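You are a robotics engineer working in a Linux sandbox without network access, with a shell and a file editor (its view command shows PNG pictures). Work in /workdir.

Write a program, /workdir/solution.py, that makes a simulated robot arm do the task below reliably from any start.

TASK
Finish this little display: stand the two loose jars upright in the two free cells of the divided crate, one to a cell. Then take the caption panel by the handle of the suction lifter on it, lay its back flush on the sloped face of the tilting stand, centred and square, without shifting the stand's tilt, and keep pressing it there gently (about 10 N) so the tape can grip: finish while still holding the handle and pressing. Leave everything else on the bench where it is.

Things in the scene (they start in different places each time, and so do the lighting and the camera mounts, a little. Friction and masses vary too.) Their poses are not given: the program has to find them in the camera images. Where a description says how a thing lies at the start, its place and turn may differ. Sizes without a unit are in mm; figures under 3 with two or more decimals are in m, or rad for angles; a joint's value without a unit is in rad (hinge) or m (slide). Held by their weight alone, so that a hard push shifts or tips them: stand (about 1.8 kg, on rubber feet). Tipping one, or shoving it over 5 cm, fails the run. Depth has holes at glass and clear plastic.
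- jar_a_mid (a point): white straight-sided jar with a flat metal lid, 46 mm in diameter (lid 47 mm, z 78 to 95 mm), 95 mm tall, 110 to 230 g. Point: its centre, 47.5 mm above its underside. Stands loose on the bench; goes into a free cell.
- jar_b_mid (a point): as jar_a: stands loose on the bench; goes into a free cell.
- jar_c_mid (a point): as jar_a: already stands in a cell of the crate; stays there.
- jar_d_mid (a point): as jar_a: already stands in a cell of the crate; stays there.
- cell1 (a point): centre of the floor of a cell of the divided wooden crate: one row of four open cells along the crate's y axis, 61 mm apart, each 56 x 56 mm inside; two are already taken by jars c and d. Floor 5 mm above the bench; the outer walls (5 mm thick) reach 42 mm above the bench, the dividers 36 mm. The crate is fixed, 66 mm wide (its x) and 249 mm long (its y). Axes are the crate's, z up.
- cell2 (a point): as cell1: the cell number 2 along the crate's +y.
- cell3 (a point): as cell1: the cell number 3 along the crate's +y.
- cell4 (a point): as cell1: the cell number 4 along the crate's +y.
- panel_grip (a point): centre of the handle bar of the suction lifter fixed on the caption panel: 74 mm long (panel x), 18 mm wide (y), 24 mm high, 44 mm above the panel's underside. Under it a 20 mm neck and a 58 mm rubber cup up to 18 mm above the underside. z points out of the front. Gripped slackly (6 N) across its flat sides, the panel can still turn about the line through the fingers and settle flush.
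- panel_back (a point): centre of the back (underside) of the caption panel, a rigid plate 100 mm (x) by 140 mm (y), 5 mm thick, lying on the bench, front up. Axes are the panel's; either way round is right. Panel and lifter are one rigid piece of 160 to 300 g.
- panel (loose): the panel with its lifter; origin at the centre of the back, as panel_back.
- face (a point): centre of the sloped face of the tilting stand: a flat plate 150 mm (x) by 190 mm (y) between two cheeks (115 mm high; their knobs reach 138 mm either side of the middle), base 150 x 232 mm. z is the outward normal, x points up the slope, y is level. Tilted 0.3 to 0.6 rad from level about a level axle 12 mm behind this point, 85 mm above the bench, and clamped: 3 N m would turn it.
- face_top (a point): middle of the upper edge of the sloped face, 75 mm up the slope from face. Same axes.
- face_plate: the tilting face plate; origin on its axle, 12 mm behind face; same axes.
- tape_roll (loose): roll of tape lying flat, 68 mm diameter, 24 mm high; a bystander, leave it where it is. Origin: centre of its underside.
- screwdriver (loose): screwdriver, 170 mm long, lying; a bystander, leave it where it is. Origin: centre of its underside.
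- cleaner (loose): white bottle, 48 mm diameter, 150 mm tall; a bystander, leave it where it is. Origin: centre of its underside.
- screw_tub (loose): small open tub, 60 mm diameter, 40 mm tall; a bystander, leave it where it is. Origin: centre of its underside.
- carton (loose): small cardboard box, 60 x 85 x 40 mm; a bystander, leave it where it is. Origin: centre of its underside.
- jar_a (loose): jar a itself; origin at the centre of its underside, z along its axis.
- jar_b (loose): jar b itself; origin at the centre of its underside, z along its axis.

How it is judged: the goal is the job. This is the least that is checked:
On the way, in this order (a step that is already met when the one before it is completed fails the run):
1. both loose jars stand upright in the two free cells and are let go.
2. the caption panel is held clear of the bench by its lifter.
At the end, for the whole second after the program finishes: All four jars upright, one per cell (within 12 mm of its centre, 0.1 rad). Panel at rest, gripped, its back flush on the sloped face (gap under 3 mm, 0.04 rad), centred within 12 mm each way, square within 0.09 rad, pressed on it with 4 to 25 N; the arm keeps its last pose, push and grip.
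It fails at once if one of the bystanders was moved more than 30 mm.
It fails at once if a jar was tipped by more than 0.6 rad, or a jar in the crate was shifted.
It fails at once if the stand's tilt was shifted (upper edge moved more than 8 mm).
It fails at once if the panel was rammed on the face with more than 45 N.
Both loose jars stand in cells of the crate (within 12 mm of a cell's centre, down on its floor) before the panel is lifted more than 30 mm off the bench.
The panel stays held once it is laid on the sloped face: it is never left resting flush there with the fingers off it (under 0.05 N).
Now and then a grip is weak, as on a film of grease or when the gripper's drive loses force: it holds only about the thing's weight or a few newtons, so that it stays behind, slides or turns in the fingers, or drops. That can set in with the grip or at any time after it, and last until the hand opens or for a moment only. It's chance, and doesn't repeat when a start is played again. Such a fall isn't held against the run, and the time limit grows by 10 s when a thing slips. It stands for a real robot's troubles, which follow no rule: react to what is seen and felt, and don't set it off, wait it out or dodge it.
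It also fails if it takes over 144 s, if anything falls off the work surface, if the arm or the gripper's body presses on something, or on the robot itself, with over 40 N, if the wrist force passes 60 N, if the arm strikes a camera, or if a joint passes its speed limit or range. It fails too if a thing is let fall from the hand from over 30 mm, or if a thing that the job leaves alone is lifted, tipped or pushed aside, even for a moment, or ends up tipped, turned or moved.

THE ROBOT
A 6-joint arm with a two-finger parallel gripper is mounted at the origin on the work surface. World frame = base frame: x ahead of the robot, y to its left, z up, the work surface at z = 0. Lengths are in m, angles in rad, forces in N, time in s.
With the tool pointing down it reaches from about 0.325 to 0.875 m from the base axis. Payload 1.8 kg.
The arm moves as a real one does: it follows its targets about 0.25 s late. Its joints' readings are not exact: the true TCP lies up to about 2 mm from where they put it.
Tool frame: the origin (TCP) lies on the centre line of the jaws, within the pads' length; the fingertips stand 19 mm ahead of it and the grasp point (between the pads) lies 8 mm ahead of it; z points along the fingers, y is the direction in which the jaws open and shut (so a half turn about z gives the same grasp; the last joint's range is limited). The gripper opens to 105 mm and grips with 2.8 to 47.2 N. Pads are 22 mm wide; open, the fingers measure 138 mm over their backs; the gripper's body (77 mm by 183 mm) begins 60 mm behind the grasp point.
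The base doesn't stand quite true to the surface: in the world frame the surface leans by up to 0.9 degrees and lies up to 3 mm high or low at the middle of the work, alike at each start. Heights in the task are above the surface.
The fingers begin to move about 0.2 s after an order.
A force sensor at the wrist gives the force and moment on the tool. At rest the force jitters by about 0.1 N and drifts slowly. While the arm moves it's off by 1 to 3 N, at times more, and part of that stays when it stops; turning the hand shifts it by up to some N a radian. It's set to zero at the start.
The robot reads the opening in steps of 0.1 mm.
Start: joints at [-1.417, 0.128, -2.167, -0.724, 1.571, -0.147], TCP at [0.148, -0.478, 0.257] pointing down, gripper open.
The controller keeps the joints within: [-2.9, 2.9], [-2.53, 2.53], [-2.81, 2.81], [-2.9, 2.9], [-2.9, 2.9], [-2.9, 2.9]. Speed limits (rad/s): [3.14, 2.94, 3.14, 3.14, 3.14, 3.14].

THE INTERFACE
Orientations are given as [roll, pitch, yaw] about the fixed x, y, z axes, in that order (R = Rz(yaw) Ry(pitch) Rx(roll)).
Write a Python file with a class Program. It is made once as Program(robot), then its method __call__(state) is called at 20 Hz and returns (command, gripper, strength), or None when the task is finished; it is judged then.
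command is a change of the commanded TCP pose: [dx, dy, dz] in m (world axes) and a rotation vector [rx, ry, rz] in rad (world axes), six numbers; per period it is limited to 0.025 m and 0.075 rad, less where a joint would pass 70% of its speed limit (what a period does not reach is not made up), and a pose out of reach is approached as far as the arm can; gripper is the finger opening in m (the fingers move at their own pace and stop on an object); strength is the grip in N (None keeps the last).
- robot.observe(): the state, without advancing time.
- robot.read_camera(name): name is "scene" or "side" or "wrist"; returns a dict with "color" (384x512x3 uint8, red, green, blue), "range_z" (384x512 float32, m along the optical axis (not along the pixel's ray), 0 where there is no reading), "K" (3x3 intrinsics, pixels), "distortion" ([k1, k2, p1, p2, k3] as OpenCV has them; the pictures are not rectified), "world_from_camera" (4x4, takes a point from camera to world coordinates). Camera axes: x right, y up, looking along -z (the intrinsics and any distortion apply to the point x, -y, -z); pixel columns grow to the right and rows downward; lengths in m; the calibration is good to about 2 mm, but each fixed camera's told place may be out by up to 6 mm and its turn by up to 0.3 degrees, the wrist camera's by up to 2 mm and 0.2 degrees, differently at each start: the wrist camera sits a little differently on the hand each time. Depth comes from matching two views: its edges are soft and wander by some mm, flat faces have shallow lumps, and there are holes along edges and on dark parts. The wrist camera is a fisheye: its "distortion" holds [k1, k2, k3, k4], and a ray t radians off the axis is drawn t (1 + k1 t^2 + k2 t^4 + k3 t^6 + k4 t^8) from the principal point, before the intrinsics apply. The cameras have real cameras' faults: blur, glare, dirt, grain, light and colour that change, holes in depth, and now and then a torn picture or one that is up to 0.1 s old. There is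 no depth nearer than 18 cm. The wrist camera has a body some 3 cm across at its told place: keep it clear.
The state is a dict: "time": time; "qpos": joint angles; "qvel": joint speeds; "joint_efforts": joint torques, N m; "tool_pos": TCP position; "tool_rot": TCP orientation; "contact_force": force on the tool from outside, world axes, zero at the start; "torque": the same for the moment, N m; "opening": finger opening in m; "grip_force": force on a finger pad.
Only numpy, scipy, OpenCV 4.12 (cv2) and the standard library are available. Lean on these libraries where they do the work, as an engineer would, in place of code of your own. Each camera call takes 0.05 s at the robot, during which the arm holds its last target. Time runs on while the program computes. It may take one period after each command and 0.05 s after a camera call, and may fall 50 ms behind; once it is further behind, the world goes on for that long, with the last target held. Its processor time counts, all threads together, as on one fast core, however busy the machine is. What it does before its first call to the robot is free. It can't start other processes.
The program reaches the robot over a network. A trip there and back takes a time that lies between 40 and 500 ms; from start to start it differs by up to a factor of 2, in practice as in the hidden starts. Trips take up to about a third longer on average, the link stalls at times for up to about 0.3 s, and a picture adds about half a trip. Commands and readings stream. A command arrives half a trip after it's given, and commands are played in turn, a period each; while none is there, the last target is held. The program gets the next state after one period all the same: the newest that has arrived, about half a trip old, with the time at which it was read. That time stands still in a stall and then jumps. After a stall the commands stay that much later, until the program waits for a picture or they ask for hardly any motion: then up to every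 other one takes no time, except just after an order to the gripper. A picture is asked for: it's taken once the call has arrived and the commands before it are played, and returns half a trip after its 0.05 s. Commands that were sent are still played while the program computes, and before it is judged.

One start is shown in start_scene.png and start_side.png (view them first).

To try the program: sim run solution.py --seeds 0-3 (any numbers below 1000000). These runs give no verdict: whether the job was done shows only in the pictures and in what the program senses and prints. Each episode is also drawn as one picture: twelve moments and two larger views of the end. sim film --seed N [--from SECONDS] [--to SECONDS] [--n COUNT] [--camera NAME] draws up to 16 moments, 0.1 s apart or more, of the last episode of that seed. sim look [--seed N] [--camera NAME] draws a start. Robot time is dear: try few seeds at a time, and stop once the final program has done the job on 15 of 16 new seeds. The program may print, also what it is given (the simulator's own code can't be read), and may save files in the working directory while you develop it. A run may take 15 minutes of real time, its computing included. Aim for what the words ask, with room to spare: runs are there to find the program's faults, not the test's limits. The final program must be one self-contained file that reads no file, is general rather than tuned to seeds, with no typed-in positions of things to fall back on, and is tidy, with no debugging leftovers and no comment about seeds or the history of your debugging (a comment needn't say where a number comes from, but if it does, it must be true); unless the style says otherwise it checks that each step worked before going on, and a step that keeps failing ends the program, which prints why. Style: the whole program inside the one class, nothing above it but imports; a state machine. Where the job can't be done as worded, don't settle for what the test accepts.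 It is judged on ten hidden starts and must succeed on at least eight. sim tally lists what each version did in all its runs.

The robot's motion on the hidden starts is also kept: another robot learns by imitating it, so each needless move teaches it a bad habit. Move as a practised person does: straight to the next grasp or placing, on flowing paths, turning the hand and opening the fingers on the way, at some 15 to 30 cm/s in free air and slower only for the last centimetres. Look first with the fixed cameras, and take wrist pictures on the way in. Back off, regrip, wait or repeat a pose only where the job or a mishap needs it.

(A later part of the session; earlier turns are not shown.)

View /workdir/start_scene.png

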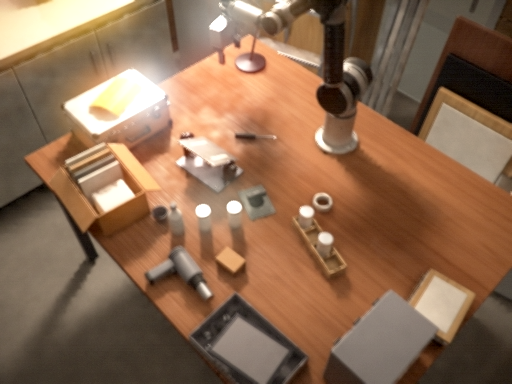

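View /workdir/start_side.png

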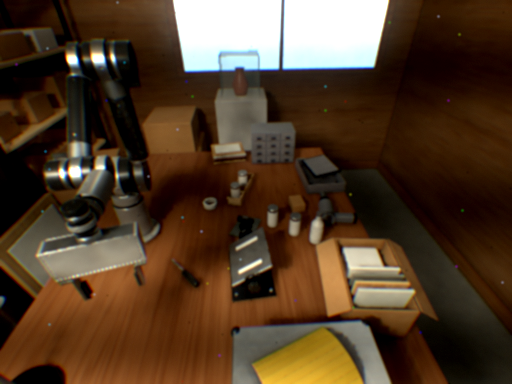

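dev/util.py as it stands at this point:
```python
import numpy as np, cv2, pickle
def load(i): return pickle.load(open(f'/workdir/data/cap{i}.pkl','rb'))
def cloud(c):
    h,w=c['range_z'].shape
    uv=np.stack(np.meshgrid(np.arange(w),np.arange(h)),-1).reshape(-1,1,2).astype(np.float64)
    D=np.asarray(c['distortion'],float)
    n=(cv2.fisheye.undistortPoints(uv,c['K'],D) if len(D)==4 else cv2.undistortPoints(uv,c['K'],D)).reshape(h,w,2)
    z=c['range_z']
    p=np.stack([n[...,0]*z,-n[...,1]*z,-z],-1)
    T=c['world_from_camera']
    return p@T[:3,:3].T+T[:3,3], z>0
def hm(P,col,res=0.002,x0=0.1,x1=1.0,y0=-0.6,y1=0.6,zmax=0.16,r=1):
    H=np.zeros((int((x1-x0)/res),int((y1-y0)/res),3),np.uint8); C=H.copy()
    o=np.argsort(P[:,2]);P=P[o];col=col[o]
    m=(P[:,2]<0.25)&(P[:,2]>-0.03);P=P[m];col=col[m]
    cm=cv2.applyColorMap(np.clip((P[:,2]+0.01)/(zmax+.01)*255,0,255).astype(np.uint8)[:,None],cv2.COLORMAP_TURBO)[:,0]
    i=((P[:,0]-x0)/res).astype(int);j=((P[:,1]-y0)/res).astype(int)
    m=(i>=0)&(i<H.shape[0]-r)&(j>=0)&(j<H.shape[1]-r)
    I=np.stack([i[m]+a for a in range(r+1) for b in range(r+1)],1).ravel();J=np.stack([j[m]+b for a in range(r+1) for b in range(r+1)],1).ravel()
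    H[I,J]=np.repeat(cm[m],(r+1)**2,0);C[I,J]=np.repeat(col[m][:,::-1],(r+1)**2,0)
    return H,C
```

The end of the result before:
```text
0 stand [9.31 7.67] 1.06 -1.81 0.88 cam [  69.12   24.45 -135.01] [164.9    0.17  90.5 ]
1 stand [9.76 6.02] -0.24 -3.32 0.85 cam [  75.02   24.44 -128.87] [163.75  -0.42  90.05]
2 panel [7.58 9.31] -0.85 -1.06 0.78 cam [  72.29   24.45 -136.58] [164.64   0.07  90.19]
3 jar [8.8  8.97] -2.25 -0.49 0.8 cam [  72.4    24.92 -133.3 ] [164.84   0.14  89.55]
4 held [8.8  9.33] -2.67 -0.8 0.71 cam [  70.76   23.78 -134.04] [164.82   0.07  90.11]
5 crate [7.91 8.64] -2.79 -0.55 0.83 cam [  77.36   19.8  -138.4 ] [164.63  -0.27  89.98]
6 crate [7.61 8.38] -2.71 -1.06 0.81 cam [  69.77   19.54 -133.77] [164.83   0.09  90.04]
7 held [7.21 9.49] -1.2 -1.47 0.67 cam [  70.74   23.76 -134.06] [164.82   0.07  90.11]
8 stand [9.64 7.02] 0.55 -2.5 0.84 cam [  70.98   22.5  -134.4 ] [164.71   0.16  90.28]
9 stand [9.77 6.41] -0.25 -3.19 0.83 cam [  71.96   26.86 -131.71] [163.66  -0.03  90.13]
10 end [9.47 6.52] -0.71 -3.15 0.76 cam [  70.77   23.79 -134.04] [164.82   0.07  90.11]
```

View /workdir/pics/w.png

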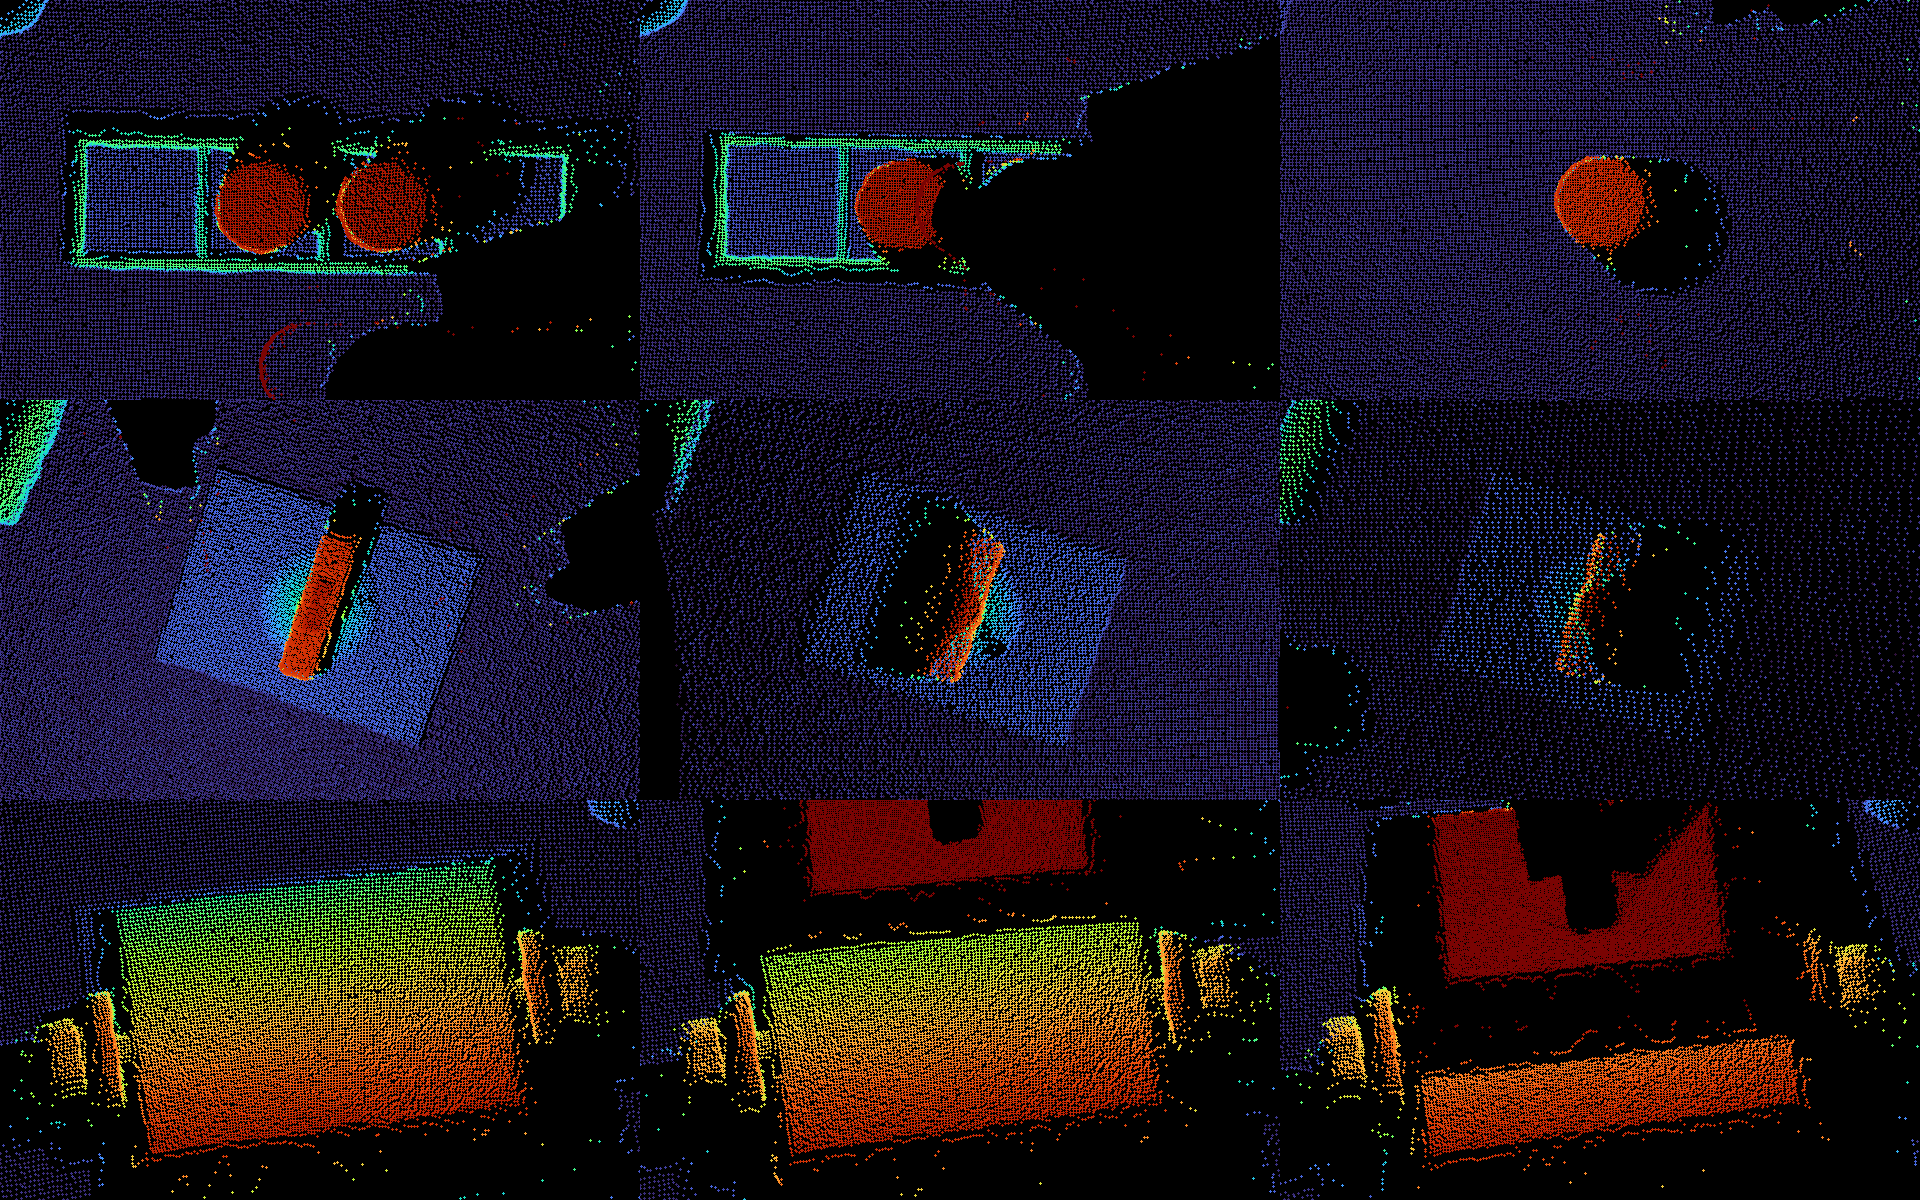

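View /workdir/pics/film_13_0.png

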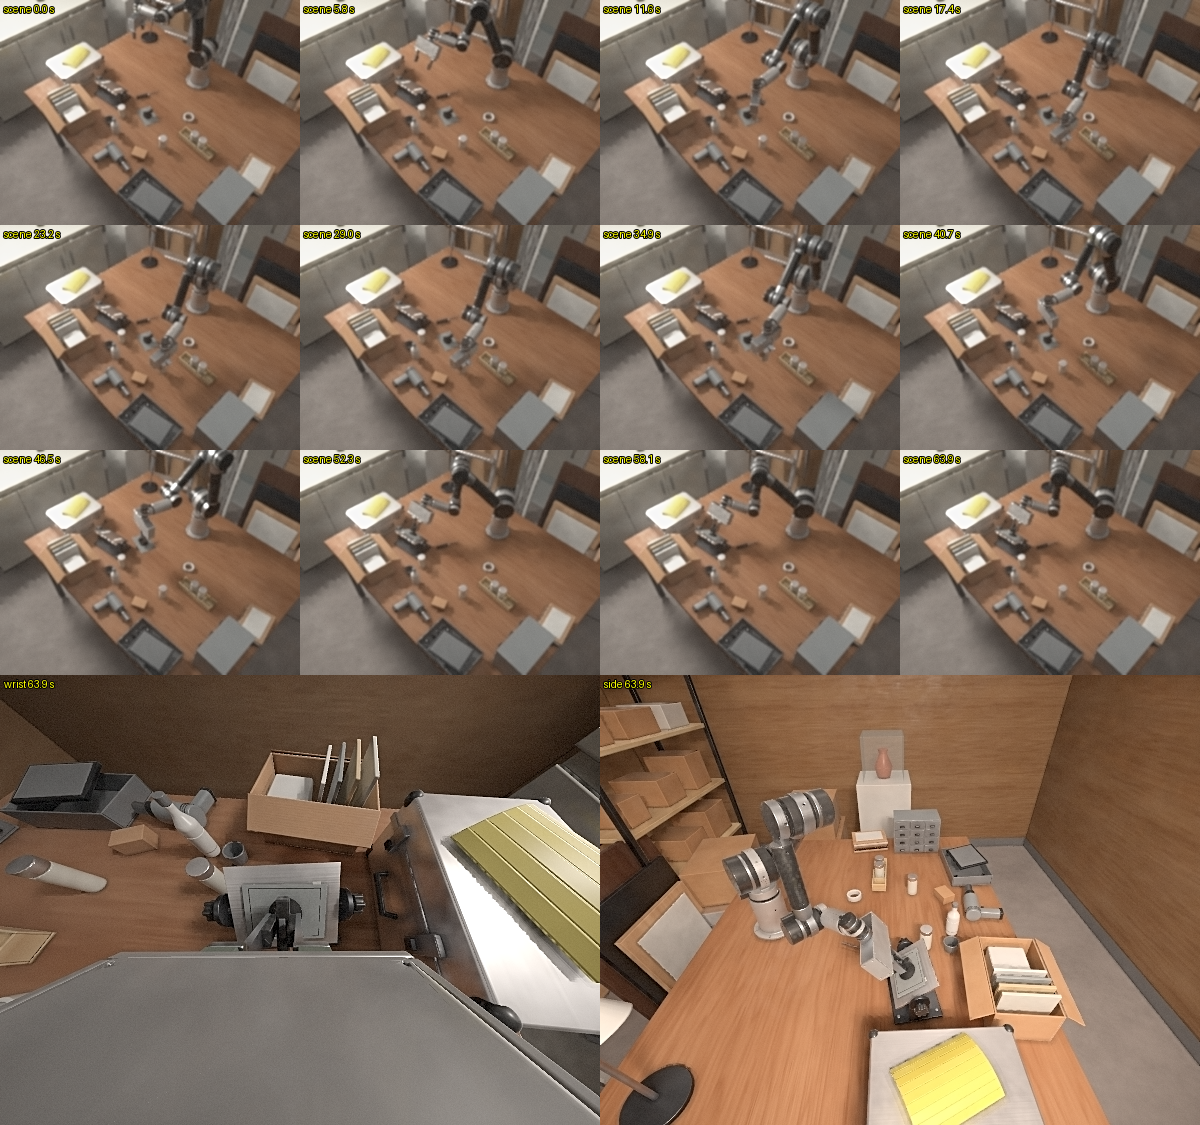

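```bash
cd /workdir; cat > dev/m.py <<'E'
from util import *
from scipy.spatial.transform import Rotation
np.set_printoptions(precision=2,suppress=True,linewidth=200)
for i in range(6):
    d=load(i);s=d['state'];T=d['wrist']['world_from_camera'];R=Rotation.from_euler('xyz',s['tool_rot']).as_matrix()
    print(R.T@(T[:3,3]-s['tool_pos'])*1000,Rotation.from_matrix(R.T@T[:3,:3]).as_euler('xyz',degrees=True),s['tool_pos']*1000,s['tool_rot'], d['wrist']['K'][0], d['scene']['K'][0])
E
python3 dev/m.py
```

```text
[  70.74   23.78 -134.02] [164.82   0.07  90.12] [ 148.07 -477.04  256.61] [-3.14  0.   -1.27] [197.71   0.   253.84] [484.64   0.   251.66]
[  70.75   23.8  -134.05] [164.82   0.08  90.11] [ 148.09 -477.01  256.58] [-3.14  0.   -1.27] [197.71   0.   253.84] [484.64   0.   251.66]
[  70.75   23.79 -134.05] [164.82   0.07  90.11] [ 148.08 -477.02  256.59] [-3.14  0.   -1.27] [197.71   0.   253.84] [484.64   0.   251.66]
[  70.75   23.8  -134.04] [164.82   0.07  90.11] [ 148.09 -477.02  256.59] [-3.14  0.   -1.27] [197.71   0.   253.84] [484.64   0.   251.66]
[  70.75   23.79 -134.05] [164.82   0.07  90.11] [ 148.08 -477.02  256.58] [-3.14  0.   -1.27] [197.71   0.   253.84] [484.64   0.   251.66]
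[  70.75   23.8  -134.02] [164.82   0.07  90.12] [ 148.09 -477.03  256.6 ] [-3.14  0.   -1.27] [197.71   0.   253.84] [484.64   0.   251.66]
```

```bash
cd /workdir; cat > solution.py <<'E'
import itertools
from collections import Counter

import cv2
import numpy as np
from scipy import ndimage, optimize, signal, special
from scipy.spatial.transform import Rotation


class Program:
    """Stands two jars in a crate, then presses a caption panel on a sloped stand.

    A state machine: each state is a method that yields one hand pose per period and returns
    the name of the next state. A hand pose is [x, y, z, roll, pitch, yaw], a place on the
    bench is [x, y, yaw], a frame is a 4x4 matrix, and heights are measured from the bench.
    """

    PERIOD = 0.05
    MAX_TRIES = 4

    # The hand, in the tool frame.
    GRASP_POINT = 0.008
    CAMERA_POSE = (0.07075, 0.02379, -0.13404, 2.8766, 0.0012, 1.5727)
    JAR_OPENING, JAR_GRIP = 0.076, 16.0
    HANDLE_OPENING, HANDLE_GRIP, SLACK_GRIP = 0.05, 25.0, 6.0

    # The things.
    JAR_RADIUS, JAR_HEIGHT = 0.023, 0.095
    CELL_PITCH, CELL_FLOOR, CRATE_RIM = 0.061, 0.005, 0.042
    PANEL_HALF, PANEL_THICKNESS = (0.05, 0.07), 0.005
    HANDLE_HALF, HANDLE_WIDTH, HANDLE_TOP = (0.037, 0.009), 0.018, 0.056
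    FACE_HALF, FACE_HEIGHT = (0.075, 0.095), 0.096

    # Heights of the TCP above the underside of the thing held, and above the bench.
    JAR_HOLD, PANEL_HOLD = 0.076, 0.055
    JAR_VIEW, PANEL_VIEW, CELL_VIEW, SEARCH_VIEW = 0.165, 0.135, 0.205, 0.28

    PRESS_FORCE = 10.0
    PRESS_STIFFNESS = 8000.0

    # The height map of the bench.
    GRID = 0.004
    MAP_CORNER = np.array([0.14, -0.66])
    MAP_SHAPE = (200, 330)

    def __init__(self, robot):
        self.robot = robot
        self.mode, self.steps = "survey", None
        self.now = self.pose = None
        self.opening, self.strength = 0.105, self.JAR_GRIP
        self.held_width = None
        self.tries = Counter()
        self.map_xy = np.stack(np.indices(self.MAP_SHAPE), -1) * self.GRID + self.MAP_CORNER
        self.camera_from_tool = np.linalg.inv(self.frame(self.CAMERA_POSE))
        self.rays = {}

    def __call__(self, state):
        self.now = state
        if self.pose is None:
            self.pose = np.r_[state["tool_pos"], np.pi, 0.0, state["tool_rot"][2]]
        while self.mode is not None:
            if self.held_width and state["opening"] < self.held_width - 0.006:
                self.mode, self.steps = "lost", None
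            if self.steps is None:
                self.steps = getattr(self, self.mode)()
            try:
                target = np.array(next(self.steps))
            except StopIteration as end:
                self.mode, self.steps = end.value, None
                continue
            turn = Rotation.from_euler("xyz", target[3:]) * Rotation.from_euler("xyz", self.pose[3:]).inv()
            command = np.r_[target[:3] - self.pose[:3], turn.as_rotvec()]
            self.pose = target
            return command, self.opening, self.strength
        return None

    def retry(self, state, why):
        """Name the state that deals with a failed step, or end if the step keeps failing."""
        self.tries[why] += 1
        if self.tries[why] >= self.MAX_TRIES:
            print(f"Giving up: {why}.")
            return None
        print(f"{self.now['time']:.1f} s: {why}; trying again.")
        return state

    # ---------------------------------------------------------------- states

    def survey(self):
        """Find everything with the fixed cameras and pair the jars with the free cells."""
        yield self.pose
        self.map_bench([self.robot.read_camera(name) for name in ("scene", "side")])
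        jars = self.find_jars(self.height, 4)
        self.crate, taken = self.find_crate(jars)
        self.panel = self.find_panel(self.height)
        self.face = self.find_face()
        if len(jars) < 4 or self.crate is None or self.panel is None or self.face is None:
            return self.retry("survey", "the fixed cameras do not show all the things")
        loose = [jar for k, jar in enumerate(jars) if k not in taken.values()]
        free = [cell for cell in range(4) if cell not in taken]

        def length(jobs):
            stops = [xy for jar, cell in jobs for xy in (jar, self.cell_xy(cell))]
            return np.linalg.norm(np.diff([self.pose[:2], *stops, self.panel[:2]], axis=0), axis=1).sum()

        self.jobs = min((list(zip(a, b)) for a in (loose, loose[::-1]) for b in (free, free[::-1])), key=length)
        return "next_job"

    def next_job(self):
        yield from ()
        if not self.jobs:
            return "reach_panel"
        self.jar, self.cell = self.jobs.pop(0)
        return "reach_jar"

    def reach_jar(self):
        """Go over the jar and locate its lid with the wrist camera."""
        self.opening = self.JAR_OPENING
        bare = self.without(self.jar, 0.036)
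        place_yaw = self.cell_yaw()
        yaws = np.arange(-np.pi, np.pi, 0.1)
        turning = np.abs(yaws - self.pose[5]) + 1.2 * np.abs(yaws - place_yaw)
        yaw = self.best_yaw(self.jar, self.JAR_HOLD, yaws, turning, bare)
        yield from self.travel(self.upright(self.jar, self.JAR_VIEW, yaw))
        view = yield from self.look()
        centre = self.fit_lid(view, self.jar)
        if centre is None:
            return self.retry("search_jar", "the jar is not where it was expected")
        self.jar = centre
        return "grasp_jar"

    def grasp_jar(self):
        yield from self.move(self.upright(self.jar, self.JAR_HOLD, self.pose[5]), 0.16)
        if not (yield from self.grip(2 * self.JAR_RADIUS, self.JAR_GRIP)):
            yield from self.release(self.JAR_OPENING)
            return self.retry("reach_jar", "the grip on the jar did not hold")
        self.height = self.without(self.jar, 0.036)
        return "carry_jar"

    def carry_jar(self):
        """Bring the jar over its cell; one picture shows both the crate and the jar's foot."""
        hover = self.upright(self.cell_xy(self.cell), self.CELL_VIEW, self.cell_yaw())
        yield from self.travel(hover, self.jar_points())
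        view = yield from self.look()
        crate, self.foot = self.fit_crate(view), self.fit_held_jar(view)
        if crate is None or self.foot is None:
            return self.retry("carry_jar", "the crate or the held jar is not seen clearly")
        self.crate = crate
        return "insert_jar"

    def insert_jar(self):
        """Lower the jar into the cell, slowly from the rim down, feeling for a jam."""
        hover = self.pose.copy()
        xy = self.cell_xy(self.cell) - self.frame(hover)[:2, :2] @ self.foot
        goal = self.upright(xy, self.CELL_FLOOR + self.JAR_HOLD - 0.001, hover[5])
        above = goal + [0, 0, self.CRATE_RIM + 0.008, 0, 0, 0]
        down, enter = self.stroke(above - hover, 0.16), self.stroke(goal - above, 0.06, 0.25)
        path = hover + self.blend([(0, down), (len(down) - 6, enter)])
        tare = self.now["contact_force"][2]
        for pose in itertools.chain(path, [goal] * 40):
            yield pose
            short = self.now["tool_pos"][2] - goal[2]
            if self.now["contact_force"][2] - tare > 9.0:
                break
            if short < 0.012 and pose is goal:
                return "release_jar"
        if short < 0.028:
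            yield from self.move(goal + [0, 0, short, 0, 0, 0], 0.1)
            return "release_jar"
        yield from self.move(hover, 0.15)
        return self.retry("carry_jar", "the jar caught on the crate")

    def release_jar(self):
        if not (yield from self.release(self.JAR_OPENING)):
            return self.retry("release_jar", "the fingers did not open")
        near = np.linalg.norm(self.map_xy - self.cell_xy(self.cell), axis=-1) < self.JAR_RADIUS
        self.height[near] = self.CELL_FLOOR + self.JAR_HEIGHT
        return "next_job"

    def reach_panel(self):
        """Go over the handle and locate the panel with the wrist camera."""
        self.opening = self.JAR_OPENING
        facing = np.arctan2(self.face[1, 0], self.face[0, 0])
        yaw = self.nearest_half_turn(self.panel[2], facing)
        yield from self.travel(self.upright(self.panel[:2], self.PANEL_VIEW, yaw), opening=self.HANDLE_OPENING)
        view = yield from self.look()
        place = self.fit_lying_panel(view, self.panel)
        if place is None:
            return self.retry("search_panel", "the panel is not where it was expected")
        self.panel = place
        return "grasp_panel"

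    def grasp_panel(self):
        """Grip the handle and, while the fingers shut, check that the crate is full."""
        yaw = self.nearest_half_turn(self.panel[2], self.pose[5])
        yield from self.move(self.upright(self.panel[:2], self.PANEL_HOLD, yaw), 0.15)
        self.opening, self.strength = 0.0, self.HANDLE_GRIP
        yield self.pose
        empty = self.empty_cells(self.robot.read_camera("scene"))
        if empty:
            yield from self.release(self.HANDLE_OPENING)
            self.cell = empty[0]
            self.jar = self.cell_xy(self.cell)
            return self.retry("search_jar", "a cell of the crate is still empty")
        if not (yield from self.grip(self.HANDLE_WIDTH, self.HANDLE_GRIP)):
            yield from self.release(self.HANDLE_OPENING)
            return self.retry("reach_panel", "the grip on the handle did not hold")
        self.height = self.without(self.panel[:2], 0.06)
        return "carry_panel"

    def carry_panel(self):
        """Bring the panel before the stand; one picture shows both the face and the panel."""
        nominal = self.frame([0, 0, self.PANEL_HOLD, np.pi, 0, 0])
        hover = self.face @ self.shift(-0.05, 0, 0.09) @ nominal
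        yield from self.travel(self.pose_of(hover), self.panel_points())
        view = yield from self.look()
        face = self.fit_face(view, self.face, 0.015)
        if face is None:
            return self.retry("carry_panel", "the sloped face is not seen clearly")
        self.face = face
        self.hand_on_panel = self.fit_held_panel(view, nominal)
        if self.hand_on_panel is None or not self.agree(self.hand_on_panel, nominal, 0.012, 0.1):
            return self.retry("put_panel_back", "the panel has shifted in the fingers")
        return "lay_panel"

    def lay_panel(self):
        """Swing in along the face's normal, then creep on until the panel touches."""
        normal = self.face[:3, 2]
        flush = self.pose_of(self.face @ self.hand_on_panel)
        near = flush + np.r_[0.004 * normal, 0, 0, 0]
        inward = np.r_[normal * (normal @ (near - self.pose)[:3]), 0, 0, 0]
        across = self.stroke(near - self.pose - inward, 0.12)
        path = self.pose + self.blend([(0, across), (0, self.stroke(0.8 * inward, 0.13)),
                                       (len(across) - 6, self.stroke(0.2 * inward, 0.03))])
        creep = near - np.outer(np.arange(0, 0.016, 0.0025 * self.PERIOD), np.r_[normal, 0, 0, 0])
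        self.tare = self.now["contact_force"] @ normal
        for pose in np.vstack([path, creep]):
            yield pose
            gap = (self.now["tool_pos"] - flush[:3]) @ normal
            if gap > 0.003 and abs(self.push()) < 5.0:
                self.tare += 0.3 * self.push()
            elif self.push() > (3.0 if gap < 0.003 else 8.0):
                return "settle_panel"
        return self.retry("carry_panel", "the panel did not meet the face")

    def settle_panel(self):
        """Slacken the grip for a moment so that the panel turns flush, then grip firmly."""
        self.strength = self.SLACK_GRIP
        yield from self.hold(0.4)
        self.strength = self.HANDLE_GRIP
        yield from self.hold(0.7)
        return "press_panel"

    def press_panel(self):
        """Trim the push until it rests at the wanted force."""
        inward = np.r_[-self.face[:3, 2], 0, 0, 0]
        for _ in range(12):
            yield from self.wait_for_steady_push()
            error = self.PRESS_FORCE - self.push()
            if abs(error) < 2.0:
                return "check_panel"
            yield from self.move(self.pose + inward * error / self.PRESS_STIFFNESS, 0.01, 0.2)
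            yield from self.hold(0.7)
        return self.retry("lift_panel_off", "the push on the face does not settle")

    def check_panel(self):
        """Check in a last picture that the panel lies flush, centred and square."""
        view = self.wrist_view()
        yield self.pose
        hand_on_panel = self.fit_held_panel(view, self.hand_on_panel)
        if hand_on_panel is None:
            return self.retry("check_panel", "the laid panel is not seen clearly")
        laid = view["hand"] @ np.linalg.inv(hand_on_panel)
        if not self.agree(laid, self.face, 0.008, 0.03):
            return self.retry("lift_panel_off", "the panel does not lie true on the face")
        if abs(self.push() - self.PRESS_FORCE) > 3.0:
            return self.retry("press_panel", "the push on the face has drifted")
        print(f"Done: the panel is pressed on the face with {self.push():.1f} N.")
        return None

    # ---------------------------------------------------------------- states after a mishap

    def lost(self):
        """The fingers have shut on nothing: the thing stayed behind or fell."""
        was_jar = self.held_width > self.HANDLE_WIDTH
        self.held_width, self.opening = None, self.JAR_OPENING
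        yield self.pose
        if was_jar:
            return self.retry("search_jar", "the jar slipped out of the fingers")
        return self.retry("search_panel", "the panel slipped out of the fingers")

    def search_jar(self):
        yield from ()
        return self.retry("reach_jar", "search")

    def search_panel(self):
        yield from ()
        return self.retry("reach_panel", "search")

    def lift_panel_off(self):
        yield from self.move(self.pose + np.r_[0.04 * self.face[:3, 2], 0, 0, 0], 0.1)
        return "carry_panel"

    def put_panel_back(self):
        yield from ()
        return None

    # ---------------------------------------------------------------- gripping and feeling

    def hold(self, seconds):
        for _ in range(round(seconds / self.PERIOD)):
            yield self.pose

    def grip(self, width, strength):
        """Shut the fingers; tell whether they hold something of this width firmly."""
        self.opening, self.strength = 0.0, strength
        for _ in range(40):
            yield self.pose
            if self.now["opening"] < width - 0.004:
                return False
            if self.now["opening"] < width + 0.003 and self.now["grip_force"] > 0.7 * strength:
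                self.held_width = width
                return True
        return False

    def release(self, opening):
        """Open the fingers; tell whether they did."""
        self.held_width, self.opening = None, opening
        start = min(self.now["opening"], opening - 0.01)
        for _ in range(40):
            yield self.pose
            if self.now["opening"] > start + 0.004:
                return True
        return False

    def push(self):
        return self.now["contact_force"] @ self.face[:3, 2] - self.tare

    def wait_for_steady_push(self):
        readings = {}
        for _ in range(40):
            yield self.pose
            readings[self.now["time"]] = self.push()
            recent = list(readings.values())[-8:]
            if len(recent) == 8 and abs(np.mean(recent[:4]) - np.mean(recent[4:])) < 0.3:
                return

    # ---------------------------------------------------------------- motion

    def stroke(self, change, speed, ramp=0.4):
        """Per-period steps that make a change of pose, with eased start and stop."""
        cruise = max(np.linalg.norm(change[:3]) / speed, np.linalg.norm(change[3:]) / 1.1)
        duration = cruise + ramp if cruise > ramp else 2 * np.sqrt(cruise * ramp)
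        count = max(int(np.ceil(duration / self.PERIOD)), 2)
        weights = signal.windows.tukey(count + 1, min(1.0, 2 * ramp / (count * self.PERIOD)))[1:-1]
        return np.outer(weights / weights.sum(), change)

    @staticmethod
    def blend(strokes):
        """Sum (first period, steps) strokes that overlap in time into one path of offsets."""
        total = np.zeros((max(first + len(steps) for first, steps in strokes), 6))
        for first, steps in strokes:
            total[first:first + len(steps)] += steps
        return total.cumsum(axis=0)

    def move(self, goal, speed, ramp=0.4):
        yield from self.pose + self.stroke(goal - self.pose, speed, ramp).cumsum(axis=0)

    def travel(self, goal, load=None, opening=None):
        """Rise, cross and descend in one flowing move: the quickest that clears the bench's things."""
        start = self.pose
        points = self.hand_points() if load is None else np.vstack([self.hand_points(), load])
        obstacles = self.grown(self.height, 0.012)
        up = np.eye(6)[2]
        across = self.stroke((goal - start) * (1 - up), 0.26)
        plans = []
        for top in max(start[2], goal[2]) + np.arange(0, 0.16, 0.02):
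            rise, sink = self.stroke(up * (top - start[2]), 0.2), self.stroke(up * (goal[2] - top), 0.18)
            for lead, trail in itertools.product((0.2, 0.4, 0.6, 0.8), (0.25, 0.5, 0.8)):
                cross_at = int(lead * len(rise))
                sink_at = max(cross_at + len(across) - int((1 - trail) * len(sink)), len(rise) - 4, 0)
                cost = sink_at + len(sink) + 100 * top
                plans.append((cost, [(0, rise), (cross_at, across), (sink_at, sink)]))
        best, best_room = None, -np.inf
        for _, strokes in sorted(plans, key=lambda plan: plan[0]):
            offsets = self.blend(strokes)
            lagging = signal.lfilter([0.3], [1, -0.7], offsets, axis=0)
            left = np.linalg.norm(lagging[:, :2], axis=1) > 0.005
            room = self.headroom(start + lagging[left][::2], points, obstacles).min(initial=1.0)
            if room > best_room + 0.002:
                best, best_room = start + offsets, room
            if room > 0.024:
                break
        for k, pose in enumerate(best):
            if opening is not None and k == len(best) // 2:
                self.opening = opening
            yield pose

    def hand_points(self):
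        """Points on the underside of the fingers, the gripper's body and the wrist camera."""
        reach = (self.held_width or self.opening) / 2
        fingers = [(x, side * (reach + y), 0.019) for x in (-0.011, 0.011) for y in (0, 0.017) for side in (-1, 1)]
        body = [(x, y, -0.052) for x in np.linspace(-0.039, 0.039, 4) for y in np.linspace(-0.092, 0.092, 9)]
        camera = np.add(self.CAMERA_POSE[:3], [(x, y, 0.02) for x in (-0.015, 0.015) for y in (-0.015, 0.015)])
        return np.vstack([fingers, body, camera])

    def jar_points(self):
        return np.insert(self.outline(0.02, 0.02, 0.02), 2, self.JAR_HOLD, axis=1)

    def panel_points(self):
        plate = np.vstack([self.outline(*self.PANEL_HALF, 0.02), self.outline(0.02, 0.04, 0.02)])
        return np.insert(plate, 2, self.PANEL_HOLD, axis=1)

    def headroom(self, poses, points, obstacles):
        """For each hand pose, how far the lowest of the points is above the obstacles."""
        turns = Rotation.from_euler("xyz", poses[:, 3:]).as_matrix() if len(poses) else np.zeros((0, 3, 3))
        world = points @ turns.transpose(0, 2, 1) + poses[:, None, :3]
        return (self.above_bench(world) - self.sample(obstacles, world[..., :2])).min(axis=1)

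    def best_yaw(self, xy, height, yaws, turning, heights):
        """The yaw that needs least turning among those that leave the hand most room."""
        poses = np.array([self.upright(xy, height, yaw) for yaw in yaws])
        base_joint = np.arctan2(xy[1], xy[0]) - 0.15
        cost = turning + 100.0 * (np.abs(base_joint - yaws) > 2.65)
        for margin, penalty in ((0.024, 1.0), (0.012, 4.0), (0.004, 10.0)):
            cost += penalty * (self.headroom(poses, self.hand_points(), self.grown(heights, margin)) < 0.008)
        return yaws[cost.argmin()]

    def cell_yaw(self):
        """A yaw at which the fingers open across the crate, away from the neighbouring jars."""
        yaws = self.nearest_half_turn(self.crate[2] + np.pi / 2, 0.0) + np.pi * np.arange(-1, 2)
        row = np.linalg.norm(self.map_xy[..., None, :] - self.cell_xy(np.arange(4)), axis=-1).min(axis=-1) < 0.055
        return self.best_yaw(self.cell_xy(self.cell), self.CELL_FLOOR + self.JAR_HOLD, yaws,
                             np.abs(yaws - self.pose[5]), self.height * ~row)

    # ---------------------------------------------------------------- geometry

    @staticmethod
    def frame(pose):
        matrix = np.eye(4)
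        matrix[:3, :3], matrix[:3, 3] = Rotation.from_euler("xyz", pose[3:]).as_matrix(), pose[:3]
        return matrix

    def shift(self, x, y, z, yaw=0.0):
        return self.frame([x, y, z, 0, 0, yaw])

    @staticmethod
    def pose_of(frame):
        roll, pitch, yaw = Rotation.from_matrix(frame[:3, :3]).as_euler("xyz")
        return np.r_[frame[:3, 3], roll % (2 * np.pi), pitch, yaw]

    @staticmethod
    def within(frame, points):
        return (points - frame[:3, 3]) @ frame[:3, :3]

    @staticmethod
    def plane_frame(origin, normal, ahead):
        z = normal / np.linalg.norm(normal)
        y = np.cross(z, ahead) / np.linalg.norm(np.cross(z, ahead))
        return np.vstack([np.c_[np.cross(y, z), y, z, origin], [0, 0, 0, 1]])

    @staticmethod
    def agree(a, b, distance, angle):
        turn = Rotation.from_matrix(a[:3, :3].T @ b[:3, :3]).magnitude()
        return np.linalg.norm(a[:3, 3] - b[:3, 3]) < distance and turn < angle

    @staticmethod
    def nearest_half_turn(yaw, near):
        return near + (yaw - near + np.pi / 2) % np.pi - np.pi / 2

    def upright(self, xy, height, yaw):
        return np.r_[xy, self.bench @ [*xy, 1] + height, np.pi, 0, yaw]

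    def bench_frame(self, place, height):
        return self.plane_frame(self.upright(place[:2], height, 0)[:3], np.r_[-self.bench[:2], 1],
                                [np.cos(place[2]), np.sin(place[2]), 0])

    def above_bench(self, points):
        return points[..., 2] - points[..., :2] @ self.bench[:2] - self.bench[2]

    def cell_xy(self, cell):
        along = np.array([-np.sin(self.crate[2]), np.cos(self.crate[2])])
        return self.crate[:2] + np.multiply.outer((cell - 1.5) * self.CELL_PITCH, along)

    @staticmethod
    def placed(places, local):
        """Plane points, given in a thing's own axes, for each of the thing's places."""
        x, y, yaw = np.asarray(places).T[..., None]
        cos, sin = np.cos(yaw), np.sin(yaw)
        return np.stack([x + cos * local[:, 0] - sin * local[:, 1], y + sin * local[:, 0] + cos * local[:, 1]], -1)

    @staticmethod
    def unplaced(place, xy):
        cos, sin = np.cos(place[2]), np.sin(place[2])
        return (xy - place[:2]) @ np.array([[cos, -sin], [sin, cos]])

    @staticmethod
    def outline(half_x, half_y, step=0.008):
        xs, ys = (np.linspace(-half, half, int(2 * half / step) + 2) for half in (half_x, half_y))
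        return np.array([(x, y) for x in xs for y in ys if abs(x) == half_x or abs(y) == half_y])

    @staticmethod
    def around(place, reach, count, yaws):
        span = np.linspace(-reach, reach, count)
        return np.asarray(place) + np.stack(np.meshgrid(span, span, yaws), -1).reshape(-1, 3)

    @staticmethod
    def fit_plane(points, bands, plane=(0.0, 0.0, 0.0)):
        """Fit z = a x + b y + c to the points in ever narrower bands about the last fit."""
        design = np.c_[points[:, :2], np.ones(len(points))]
        for band in bands:
            near = np.abs(points[:, 2] - design @ plane) < band
            if near.sum() < 100:
                return None
            plane = np.linalg.lstsq(design[near], points[near, 2], rcond=None)[0]
        return plane

    def cloud(self, picture):
        """World point of every pixel; NaN where there is no depth."""
        depth, lens = picture["range_z"], np.asarray(picture["distortion"], float)
        key = picture["K"].tobytes()
        if key not in self.rays:
            pixels = np.indices(depth.shape, float)[::-1].reshape(2, -1).T[:, None]
            undistort = cv2.fisheye.undistortPoints if len(lens) == 4 else cv2.undistortPoints
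            flat = undistort(np.ascontiguousarray(pixels), picture["K"], lens).reshape(*depth.shape, 2)
            self.rays[key] = np.dstack([flat[..., 0], -flat[..., 1], -np.ones(depth.shape)])
        camera = picture["world_from_camera"]
        return self.rays[key] * np.where(depth > 0, depth, np.nan)[..., None] @ camera[:3, :3].T + camera[:3, 3]

    # ---------------------------------------------------------------- fixed cameras

    def map_bench(self, pictures):
        """Fit the bench's plane and carve a height map: space is free if a camera sees through it."""
        levels = np.arange(0.002, 0.23, 0.004, dtype=np.float32)
        filled = np.full((len(levels), *self.MAP_SHAPE), np.nan, np.float32)
        planes = []
        for picture in pictures:
            points, plane = self.levelled(picture)
            planes.append(plane)
            hits = cv2.undistort(points[..., 2].astype(np.float32), picture["K"], np.asarray(picture["distortion"]))
            project = picture["K"] @ np.diag([1, -1, -1]) @ np.linalg.inv(picture["world_from_camera"])[:3]
            to_xy = np.array([[0, self.GRID, self.MAP_CORNER[0]], [self.GRID, 0, self.MAP_CORNER[1]], [0, 0, 1]])
            for k, level in enumerate(levels):
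                sheet = np.insert(to_xy, 2, plane @ to_xy + [0, 0, level], axis=0)
                hit = cv2.warpPerspective(hits, project @ sheet, self.MAP_SHAPE[::-1], borderValue=np.nan,
                                          flags=cv2.INTER_NEAREST | cv2.WARP_INVERSE_MAP)
                filled[k] = np.fmin(filled[k], hit - level)
        self.bench = np.mean(planes, axis=0)
        self.height = cv2.medianBlur(((filled > 0) * (levels[:, None, None] + 0.002)).max(axis=0), 3)
        self.height = self.without(self.pose[:2], 0.13)

    def levelled(self, picture):
        """A fixed camera's points with z above the bench as that camera sees it, and that plane."""
        points = self.cloud(picture)
        some = points[::3, ::3].reshape(-1, 3)
        on_map = np.all((some[:, :2] > self.map_xy[0, 0]) & (some[:, :2] < self.map_xy[-1, -1]), axis=1)
        plane = self.fit_plane(some[on_map], (0.03, 0.012, 0.006, 0.005))
        points[..., 2] -= points[..., :2] @ plane[:2] + plane[2]
        return points, plane

    def without(self, xy, radius):
        return self.height * (np.linalg.norm(self.map_xy - xy, axis=-1) > radius)

    def grown(self, heights, margin):
        size = 2 * round(margin / self.GRID) + 1
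        return cv2.dilate(heights, cv2.getStructuringElement(cv2.MORPH_ELLIPSE, (size, size)))

    def sample(self, image, xy, outside=0.0):
        index = np.moveaxis((xy - self.MAP_CORNER) / self.GRID, -1, 0)
        return ndimage.map_coordinates(image.astype(np.float32), index, order=1, cval=outside)

    def ring(self, inner, outer):
        """Averaging kernel over a ring, with the x and y offsets of its cells."""
        count = int(outer / self.GRID)
        x, y = np.mgrid[-count:count + 1, -count:count + 1] * self.GRID
        mask = (np.hypot(x, y) >= inner) & (np.hypot(x, y) <= outer)
        return mask / mask.sum(), x, y

    def share(self, mask, inner, outer):
        return cv2.filter2D(mask.astype(np.float32), -1, self.ring(inner, outer)[0])

    def peaks(self, score, count, apart, least):
        found = []
        while len(found) < count and score.max() > least:
            found.append(self.map_xy[np.unravel_index(score.argmax(), score.shape)])
            score = np.where(np.linalg.norm(self.map_xy - found[-1], axis=-1) < apart, least, score)
        return found

    def find_jars(self, heights, count):
        """Discs at a lid's height with little around them and nothing above."""
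        score = (self.share(np.abs(heights - self.JAR_HEIGHT) < 0.015, 0, 0.019)
                 - self.share(heights > 0.075, 0.03, 0.042) - 2 * self.share(heights > 0.118, 0, 0.024))
        return self.peaks(cv2.GaussianBlur(score, (0, 0), 1), count, 0.04, 0.45)

    def find_crate(self, jars):
        """The place whose walls enclose two of the jars, and which jar stands in which cell."""
        raised = cv2.GaussianBlur((self.height > 0.02).astype(np.float32), (0, 0), 0.8)
        walls, outside = self.outline(0.028, 0.12), self.outline(0.045, 0.137)
        best = 0.35, None, None
        for a, b in itertools.combinations(range(len(jars)), 2):
            along = jars[b] - jars[a]
            apart = round(np.linalg.norm(along) / self.CELL_PITCH)
            along /= np.linalg.norm(along)
            for first in range(4 - apart):
                middle = (jars[a] + jars[b]) / 2 - along * self.CELL_PITCH * (first + apart / 2 - 1.5)
                places = self.around([*middle, np.arctan2(-along[0], along[1])], 0.006, 5,
                                     np.linspace(-0.2, 0.2, 11) / apart)
                score = (self.sample(raised, self.placed(places, walls)).mean(axis=1)
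                         - self.sample(raised, self.placed(places, outside)).mean(axis=1))
                if score.max() > best[0]:
                    best = score.max(), places[score.argmax()], {first: a, first + apart: b}
        return best[1:]

    def find_panel(self, heights):
        """A bar at the handle's height with only the flat plate around it."""
        bar, raised = np.abs(heights - 0.052) < 0.014, heights > 0.025
        top = self.outline(0.03, 0.003)
        plate = np.vstack([self.outline(0.046, 0.026), self.outline(0.048, 0.06, 0.016)])
        best = 0.4, None
        for xy in self.peaks(self.share(bar, 0, 0.012) - 2 * self.share(raised, 0.044, 0.056), 5, 0.05, 0.0):
            places = self.around([*xy, 0], 0.012, 7, np.arange(0, np.pi, 0.13))
            score = (self.sample(bar, self.placed(places, top)).mean(axis=1)
                     - 3 * self.sample(raised, self.placed(places, plate), 1.0).mean(axis=1))
            if score.max() > best[0]:
                best = score.max(), places[score.argmax()]
        return best[1]

    def find_face(self):
        """The frame of the flattest patch with the slope and the height of the stand's face."""
        disc, x, y = self.ring(0, 0.05)
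        spread = (disc * x * x).sum()
        mean, slope_x, slope_y = (cv2.filter2D(self.height, -1, k) for k in (disc, disc * x / spread, disc * y / spread))
        slope = np.hypot(slope_x, slope_y)
        rough = np.sqrt(np.abs(cv2.filter2D(self.height ** 2, -1, disc) - mean ** 2 - slope ** 2 * spread))
        cost = rough + 0.3 * np.abs(mean - self.FACE_HEIGHT) + 0.1 * np.maximum(np.abs(np.arctan(slope) - 0.45) - 0.17, 0)
        if cost.min() > 0.007:
            return None
        seed = self.map_xy[np.unravel_index(cost.argmin(), cost.shape)]
        points = np.dstack([self.map_xy, self.height])
        plane = self.fit_plane(points[np.linalg.norm(self.map_xy - seed, axis=-1) < 0.055], (1.0, 0.008, 0.005))
        on_plane = np.abs(self.height - self.map_xy @ plane[:2] - plane[2]) < 0.007
        places = self.around([*seed, np.arctan2(plane[1], plane[0])], 0.06, 31, [0.0])
        inside = np.vstack([self.outline(0.065 - inset, 0.093 - inset) for inset in (0, 0.006, 0.012, 0.024)])
        xy = places[self.sample(on_plane, self.placed(places, inside)).mean(axis=1).argmax(), :2]
        plane = plane + self.bench
        return self.plane_frame([*xy, plane @ [*xy, 1]], np.r_[-plane[:2], 1], [0, 0, 1])

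    def empty_cells(self, picture):
        """The cells where a fixed camera looks down through the place of a lid."""
        points, plane = self.levelled(picture)
        eye = picture["world_from_camera"][:3, 3]
        points = points[points[..., 2] < 0.11]
        lid = self.CELL_FLOOR + self.JAR_HEIGHT
        crossing = eye[:2] + (points[:, :2] - eye[:2]) * ((eye[2] - lid) / (eye[2] - points[:, 2]))[:, None]
        seen = [points[np.linalg.norm(crossing - self.cell_xy(cell), axis=1) < 0.016, 2] for cell in range(4)]
        return [cell for cell, z in enumerate(seen) if len(z) > 25 and np.percentile(z, 85) < 0.07]

    # ---------------------------------------------------------------- wrist camera

    def look(self):
        """Let the arm catch up with its target, then take a wrist picture."""
        yield from self.hold(0.3)
        view = self.wrist_view()
        yield self.pose
        return view

    def wrist_view(self):
        """Points, eye and hand frame of a wrist picture, which also renews the bench's plane."""
        picture = self.robot.read_camera("wrist")
        camera = picture["world_from_camera"]
        points = self.cloud(picture)[picture["range_z"] > 0]
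        points = points[np.linalg.norm(points[:, :2] - camera[:2, 3], axis=1) < 0.45]
        near = points[np.linalg.norm(points[:, :2] - camera[:2, 3], axis=1) < 0.3][::7]
        plane = self.fit_plane(near, (0.012, 0.005, 0.003, 0.002), self.bench)
        if plane is not None:
            self.bench = plane
        return {"points": points, "eye": camera[:3, 3], "hand": camera @ self.camera_from_tool}

    def fit_outline(self, view, frame, half, rounding, band):
        """Slide a flat top's frame in its plane so that rays end on it inside its outline and pass outside.

        The outline is a rectangle of these half sizes with rounded corners. None if it doesn't fit.
        """
        points, eye = self.within(frame, view["points"]), self.within(frame, view["eye"])
        points = points[points[:, 2] < band]
        crossing = eye[:2] + (points[:, :2] - eye[:2]) * (eye[2] / (eye[2] - points[:, 2]))[:, None]
        on_top = points[:, 2] > -band

        def beyond(place, xy):
            excess = np.abs(self.unplaced(place, xy)) - half + rounding
            return np.linalg.norm(np.maximum(excess, 0), axis=1) + np.minimum(excess.max(axis=1), 0) - rounding

        place = np.zeros(3)
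        for blur, stride in ((0.004, 5), (0.001, 1)):
            edge = np.flatnonzero(np.abs(beyond(place, crossing)) < 6 * blur)[::stride]
            if min(on_top[edge].sum(), (~on_top[edge]).sum()) < 20:
                return None
            place = optimize.least_squares(
                lambda p: np.r_[special.expit(-beyond(p, crossing[edge]) / blur) - on_top[edge], p[2]],
                place, x_scale=(0.002, 0.002, 0.03), ftol=1e-3, max_nfev=12).x
        if np.mean((beyond(place, crossing[edge]) < 0) == on_top[edge]) < 0.8:
            return None
        return frame @ self.shift(*place[:2], 0, place[2])

    def fit_plate(self, view, frame, half, reach):
        """Fit a rectangular plate's plane, then its edges, starting within reach of this frame."""
        points = self.within(frame, view["points"])
        inside = np.all(np.abs(points[:, :2]) < np.subtract(half, 0.008), axis=1)
        plane = self.fit_plane(points[inside], (reach, reach / 2, 0.003, 0.002, 0.002))
        if plane is None:
            return None
        frame = frame @ self.plane_frame([0, 0, plane[2]], np.r_[-plane[:2], 1], [1, 0, 0])
        return self.fit_outline(view, frame, half, 0.0, 0.0025)

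    def top_points(self, view, xy, height, radius):
        """Places of the points at this height in the patch nearest to xy."""
        points = view["points"]
        points = points[np.abs(self.above_bench(points) - height) < 0.004, :2]
        for _ in range(3):
            patch = points[np.linalg.norm(points - xy, axis=1) < radius]
            if len(patch) < 80:
                return None
            xy = patch.mean(axis=0)
        return patch

    def fit_lid(self, view, xy):
        lid = self.top_points(view, xy, self.JAR_HEIGHT, 0.032)
        if lid is None:
            return None
        radius = self.JAR_RADIUS + 0.0005
        frame = self.fit_outline(view, self.bench_frame([*lid.mean(axis=0), 0], self.JAR_HEIGHT),
                                 (radius, radius), radius, 0.003)
        return None if frame is None else frame[:2, 3]

    def fit_crate(self, view):
        """Refine the crate's place by laying the points at wall height on its walls and dividers."""
        points = view["points"]
        height, local = self.above_bench(points), self.unplaced(self.crate, points[:, :2])
        walls = points[(height > 0.02) & (height < 0.046) & np.all(np.abs(local) < (0.048, 0.14), axis=1), :2]
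        if len(walls) < 100:
            return None

        def off_walls(place):
            x, y = np.abs(self.unplaced(place, walls)).T
            side = np.hypot(x - self.CELL_PITCH / 2, np.maximum(y - 2 * self.CELL_PITCH, 0))
            cross = np.hypot(np.maximum(x - self.CELL_PITCH / 2, 0),
                             y - np.minimum(np.round(y / self.CELL_PITCH), 2) * self.CELL_PITCH)
            return np.maximum(np.minimum(side, cross) - 0.002, 0)

        place = self.crate
        for scale in (0.005, 0.0015):
            place = optimize.least_squares(off_walls, place, loss="cauchy", f_scale=scale,
                                           x_scale=(0.002, 0.002, 0.02), max_nfev=25).x
        return place if np.mean(off_walls(place) < 0.002) > 0.6 else None

    def fit_held_jar(self, view):
        """Where the foot of the held jar is, across the tool frame."""
        points = self.within(view["hand"], view["points"])
        wall = points[(np.abs(points[:, 2] - self.JAR_HOLD + 0.012) < 0.016)
                      & (np.linalg.norm(points[:, :2], axis=1) < 0.05), :2]
        if len(wall) < 30:
            return None
        return optimize.least_squares(lambda c: np.linalg.norm(wall - c, axis=1) - self.JAR_RADIUS, np.zeros(2),
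                                      loss="cauchy", f_scale=0.001, x_scale=0.002).x

    def fit_lying_panel(self, view, place):
        handle = self.top_points(view, place[:2], self.HANDLE_TOP, 0.05)
        if handle is None:
            return None
        along = np.linalg.eigh(np.cov(handle.T))[1][:, 1]
        guess = self.bench_frame([*handle.mean(axis=0), np.arctan2(along[1], along[0])], self.PANEL_THICKNESS)
        frame = self.fit_plate(view, guess, self.PANEL_HALF, 0.005)
        return None if frame is None else np.r_[frame[:2, 3], np.arctan2(frame[1, 0], frame[0, 0])]

    def fit_face(self, view, guess, reach):
        return self.fit_plate(view, guess, self.FACE_HALF, reach)

    def fit_held_panel(self, view, hand_on_panel):
        """The hand's frame as seen from the back of the panel that it holds."""
        guess = view["hand"] @ np.linalg.inv(hand_on_panel) @ self.shift(0, 0, self.PANEL_THICKNESS)
        front = self.fit_plate(view, guess, self.PANEL_HALF, 0.008)
        return None if front is None else self.shift(0, 0, self.PANEL_THICKNESS) @ np.linalg.inv(front) @ view["hand"]
E
cat > dev/wrap.py <<'E'

import pickle, os, time as _t
_P=Program
class _R:
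    def __init__(s,r,o): s.r=r; s.o=o
    def read_camera(s,n):
        p=s.r.read_camera(n); s.o._pics.append((n,s.o.mode,s.o.now['time'],p,{k:getattr(s.o,k,None) for k in('bench','jar','cell','crate','panel','face','hand_on_panel','pose')})); return p
    def observe(s): return s.r.observe()
class Program(_P):
    def __init__(s,r):
        s._pics=[];s._log=[];s._m=None;s._out=[];s._fits=[]
        super().__init__(_R(r,s)); np.set_printoptions(precision=1,suppress=True,linewidth=200)
    def fit_crate(s,v):
        r=super().fit_crate(v); s._fits.append('crate '+str(None if r is None else (r-s.crate)*1000)); return r
    def fit_held_jar(s,v):
        r=super().fit_held_jar(v); s._fits.append('foot '+str(None if r is None else np.asarray(r)*1000)); return r
    def fit_held_panel(s,v,h):
        r=super().fit_held_panel(v,h)
        if r is not None:
            d=np.linalg.inv(s.face)@v['hand']@np.linalg.inv(r)
            s._fits.append('inhand '+str((s.pose_of(r)-[0,0,0,np.pi,0,0])*1000)+' onface '+str(np.r_[d[:3,3],Rotation.from_matrix(d[:3,:3]).as_rotvec()]*1000))
        return r
    def __call__(s,st):
        try: r=super().__call__(st)
        except Exception:
            import traceback; print(traceback.format_exc()); r=None
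        s._log.append((s.mode,st,s.pose.copy(),s.opening,s.strength))
        if s.mode!=s._m: s._m=s.mode; s._out.append(f"{s.mode}@{st['time']:.1f}")
        if r is None or (st['time']>138 and s._log):
            i=0
            while os.path.exists(f'/workdir/data/run{i}.pkl'): i+=1
            pickle.dump((s._log,s._pics),open(f'/workdir/data/run{i}.pkl','wb'))
            print('run',i,' '.join(s._out)); print(' | '.join(s._fits))
            ins=[l[1] for l in s._log if l[0]=='insert_jar']
            hold=[l[1]['grip_force']/l[4] for l in s._log if l[0] in('carry_jar','insert_jar','carry_panel','lay_panel','press_panel')]
            if hold: print('min grip share %.2f, max |q6| %.2f'%(min(hold),max(abs(l[1]['qpos'][5]) for l in s._log)))
            return None
        return r
E
cat > dev/go.sh <<'E'
cd /workdir; cat solution.py dev/wrap.py > dev/logged.py; sim run dev/logged.py --seeds $1
E
cat > dev/lg.py <<'E'
from util import *
import sys
log,pics=pickle.load(open(f'/workdir/data/run{sys.argv[1]}.pkl','rb'))
a,b,step=float(sys.argv[2]),float(sys.argv[3]),int(sys.argv[4])
np.set_printoptions(precision=1,suppress=True,linewidth=200)
for k,(m,st,p,o,f) in enumerate(log):
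    if a<=st['time']<=b and k%step==0: print(m,round(st['time'],2),p[:3]*1000,(st['tool_pos']-p[:3])*1000,st['contact_force'],round(st['opening']*1000,1),round(st['grip_force'],1),f)
E
bash dev/go.sh 0
```

```text
seed 0: ran (41.65 s, 0.2 s of it while the program computed)
  peaks (forces smoothed over 0.04 s; joint_speed as a share of its limit): {'wrist_N': 12.74, 'joint_speed': 0.51}
  printed:
    Done: the panel is pressed on the face with 11.0 N.
    run 0 survey@0.0 reach_jar@0.0 grasp_jar@5.5 carry_jar@7.3 insert_jar@12.0 release_jar@14.0 reach_jar@14.8 grasp_jar@17.8 carry_jar@19.6 insert_jar@22.4 release_jar@24.4 reach_panel@25.2 grasp_panel@28.1 carry_panel@29.9 lay_panel@33.1 settle_panel@37.6 press_panel@38.7 check_panel@39.1 None@39.9
    crate [3.1 1.7 0.1] | foot [-1.1  0.2] | crate [ 0.6 -1.1 -0.7] | foot [-1.9  0.6] | inhand [ 1.9  0.6 57.9 -8.4  1.2 -3.7] onface [-59.2   8.4  86.9 -14.1   7.  -19. ] | inhand [  4.3   0.8  56.8 -12.8  -1.4  -2.8] onface [-1.  -1.3 -0.4  1.3  0.2  0.5]
    min grip share 0.40, max |q6| 2.28
seed 0 drawn, picture: /workdir/pics/film_14_0.png
1 run
```

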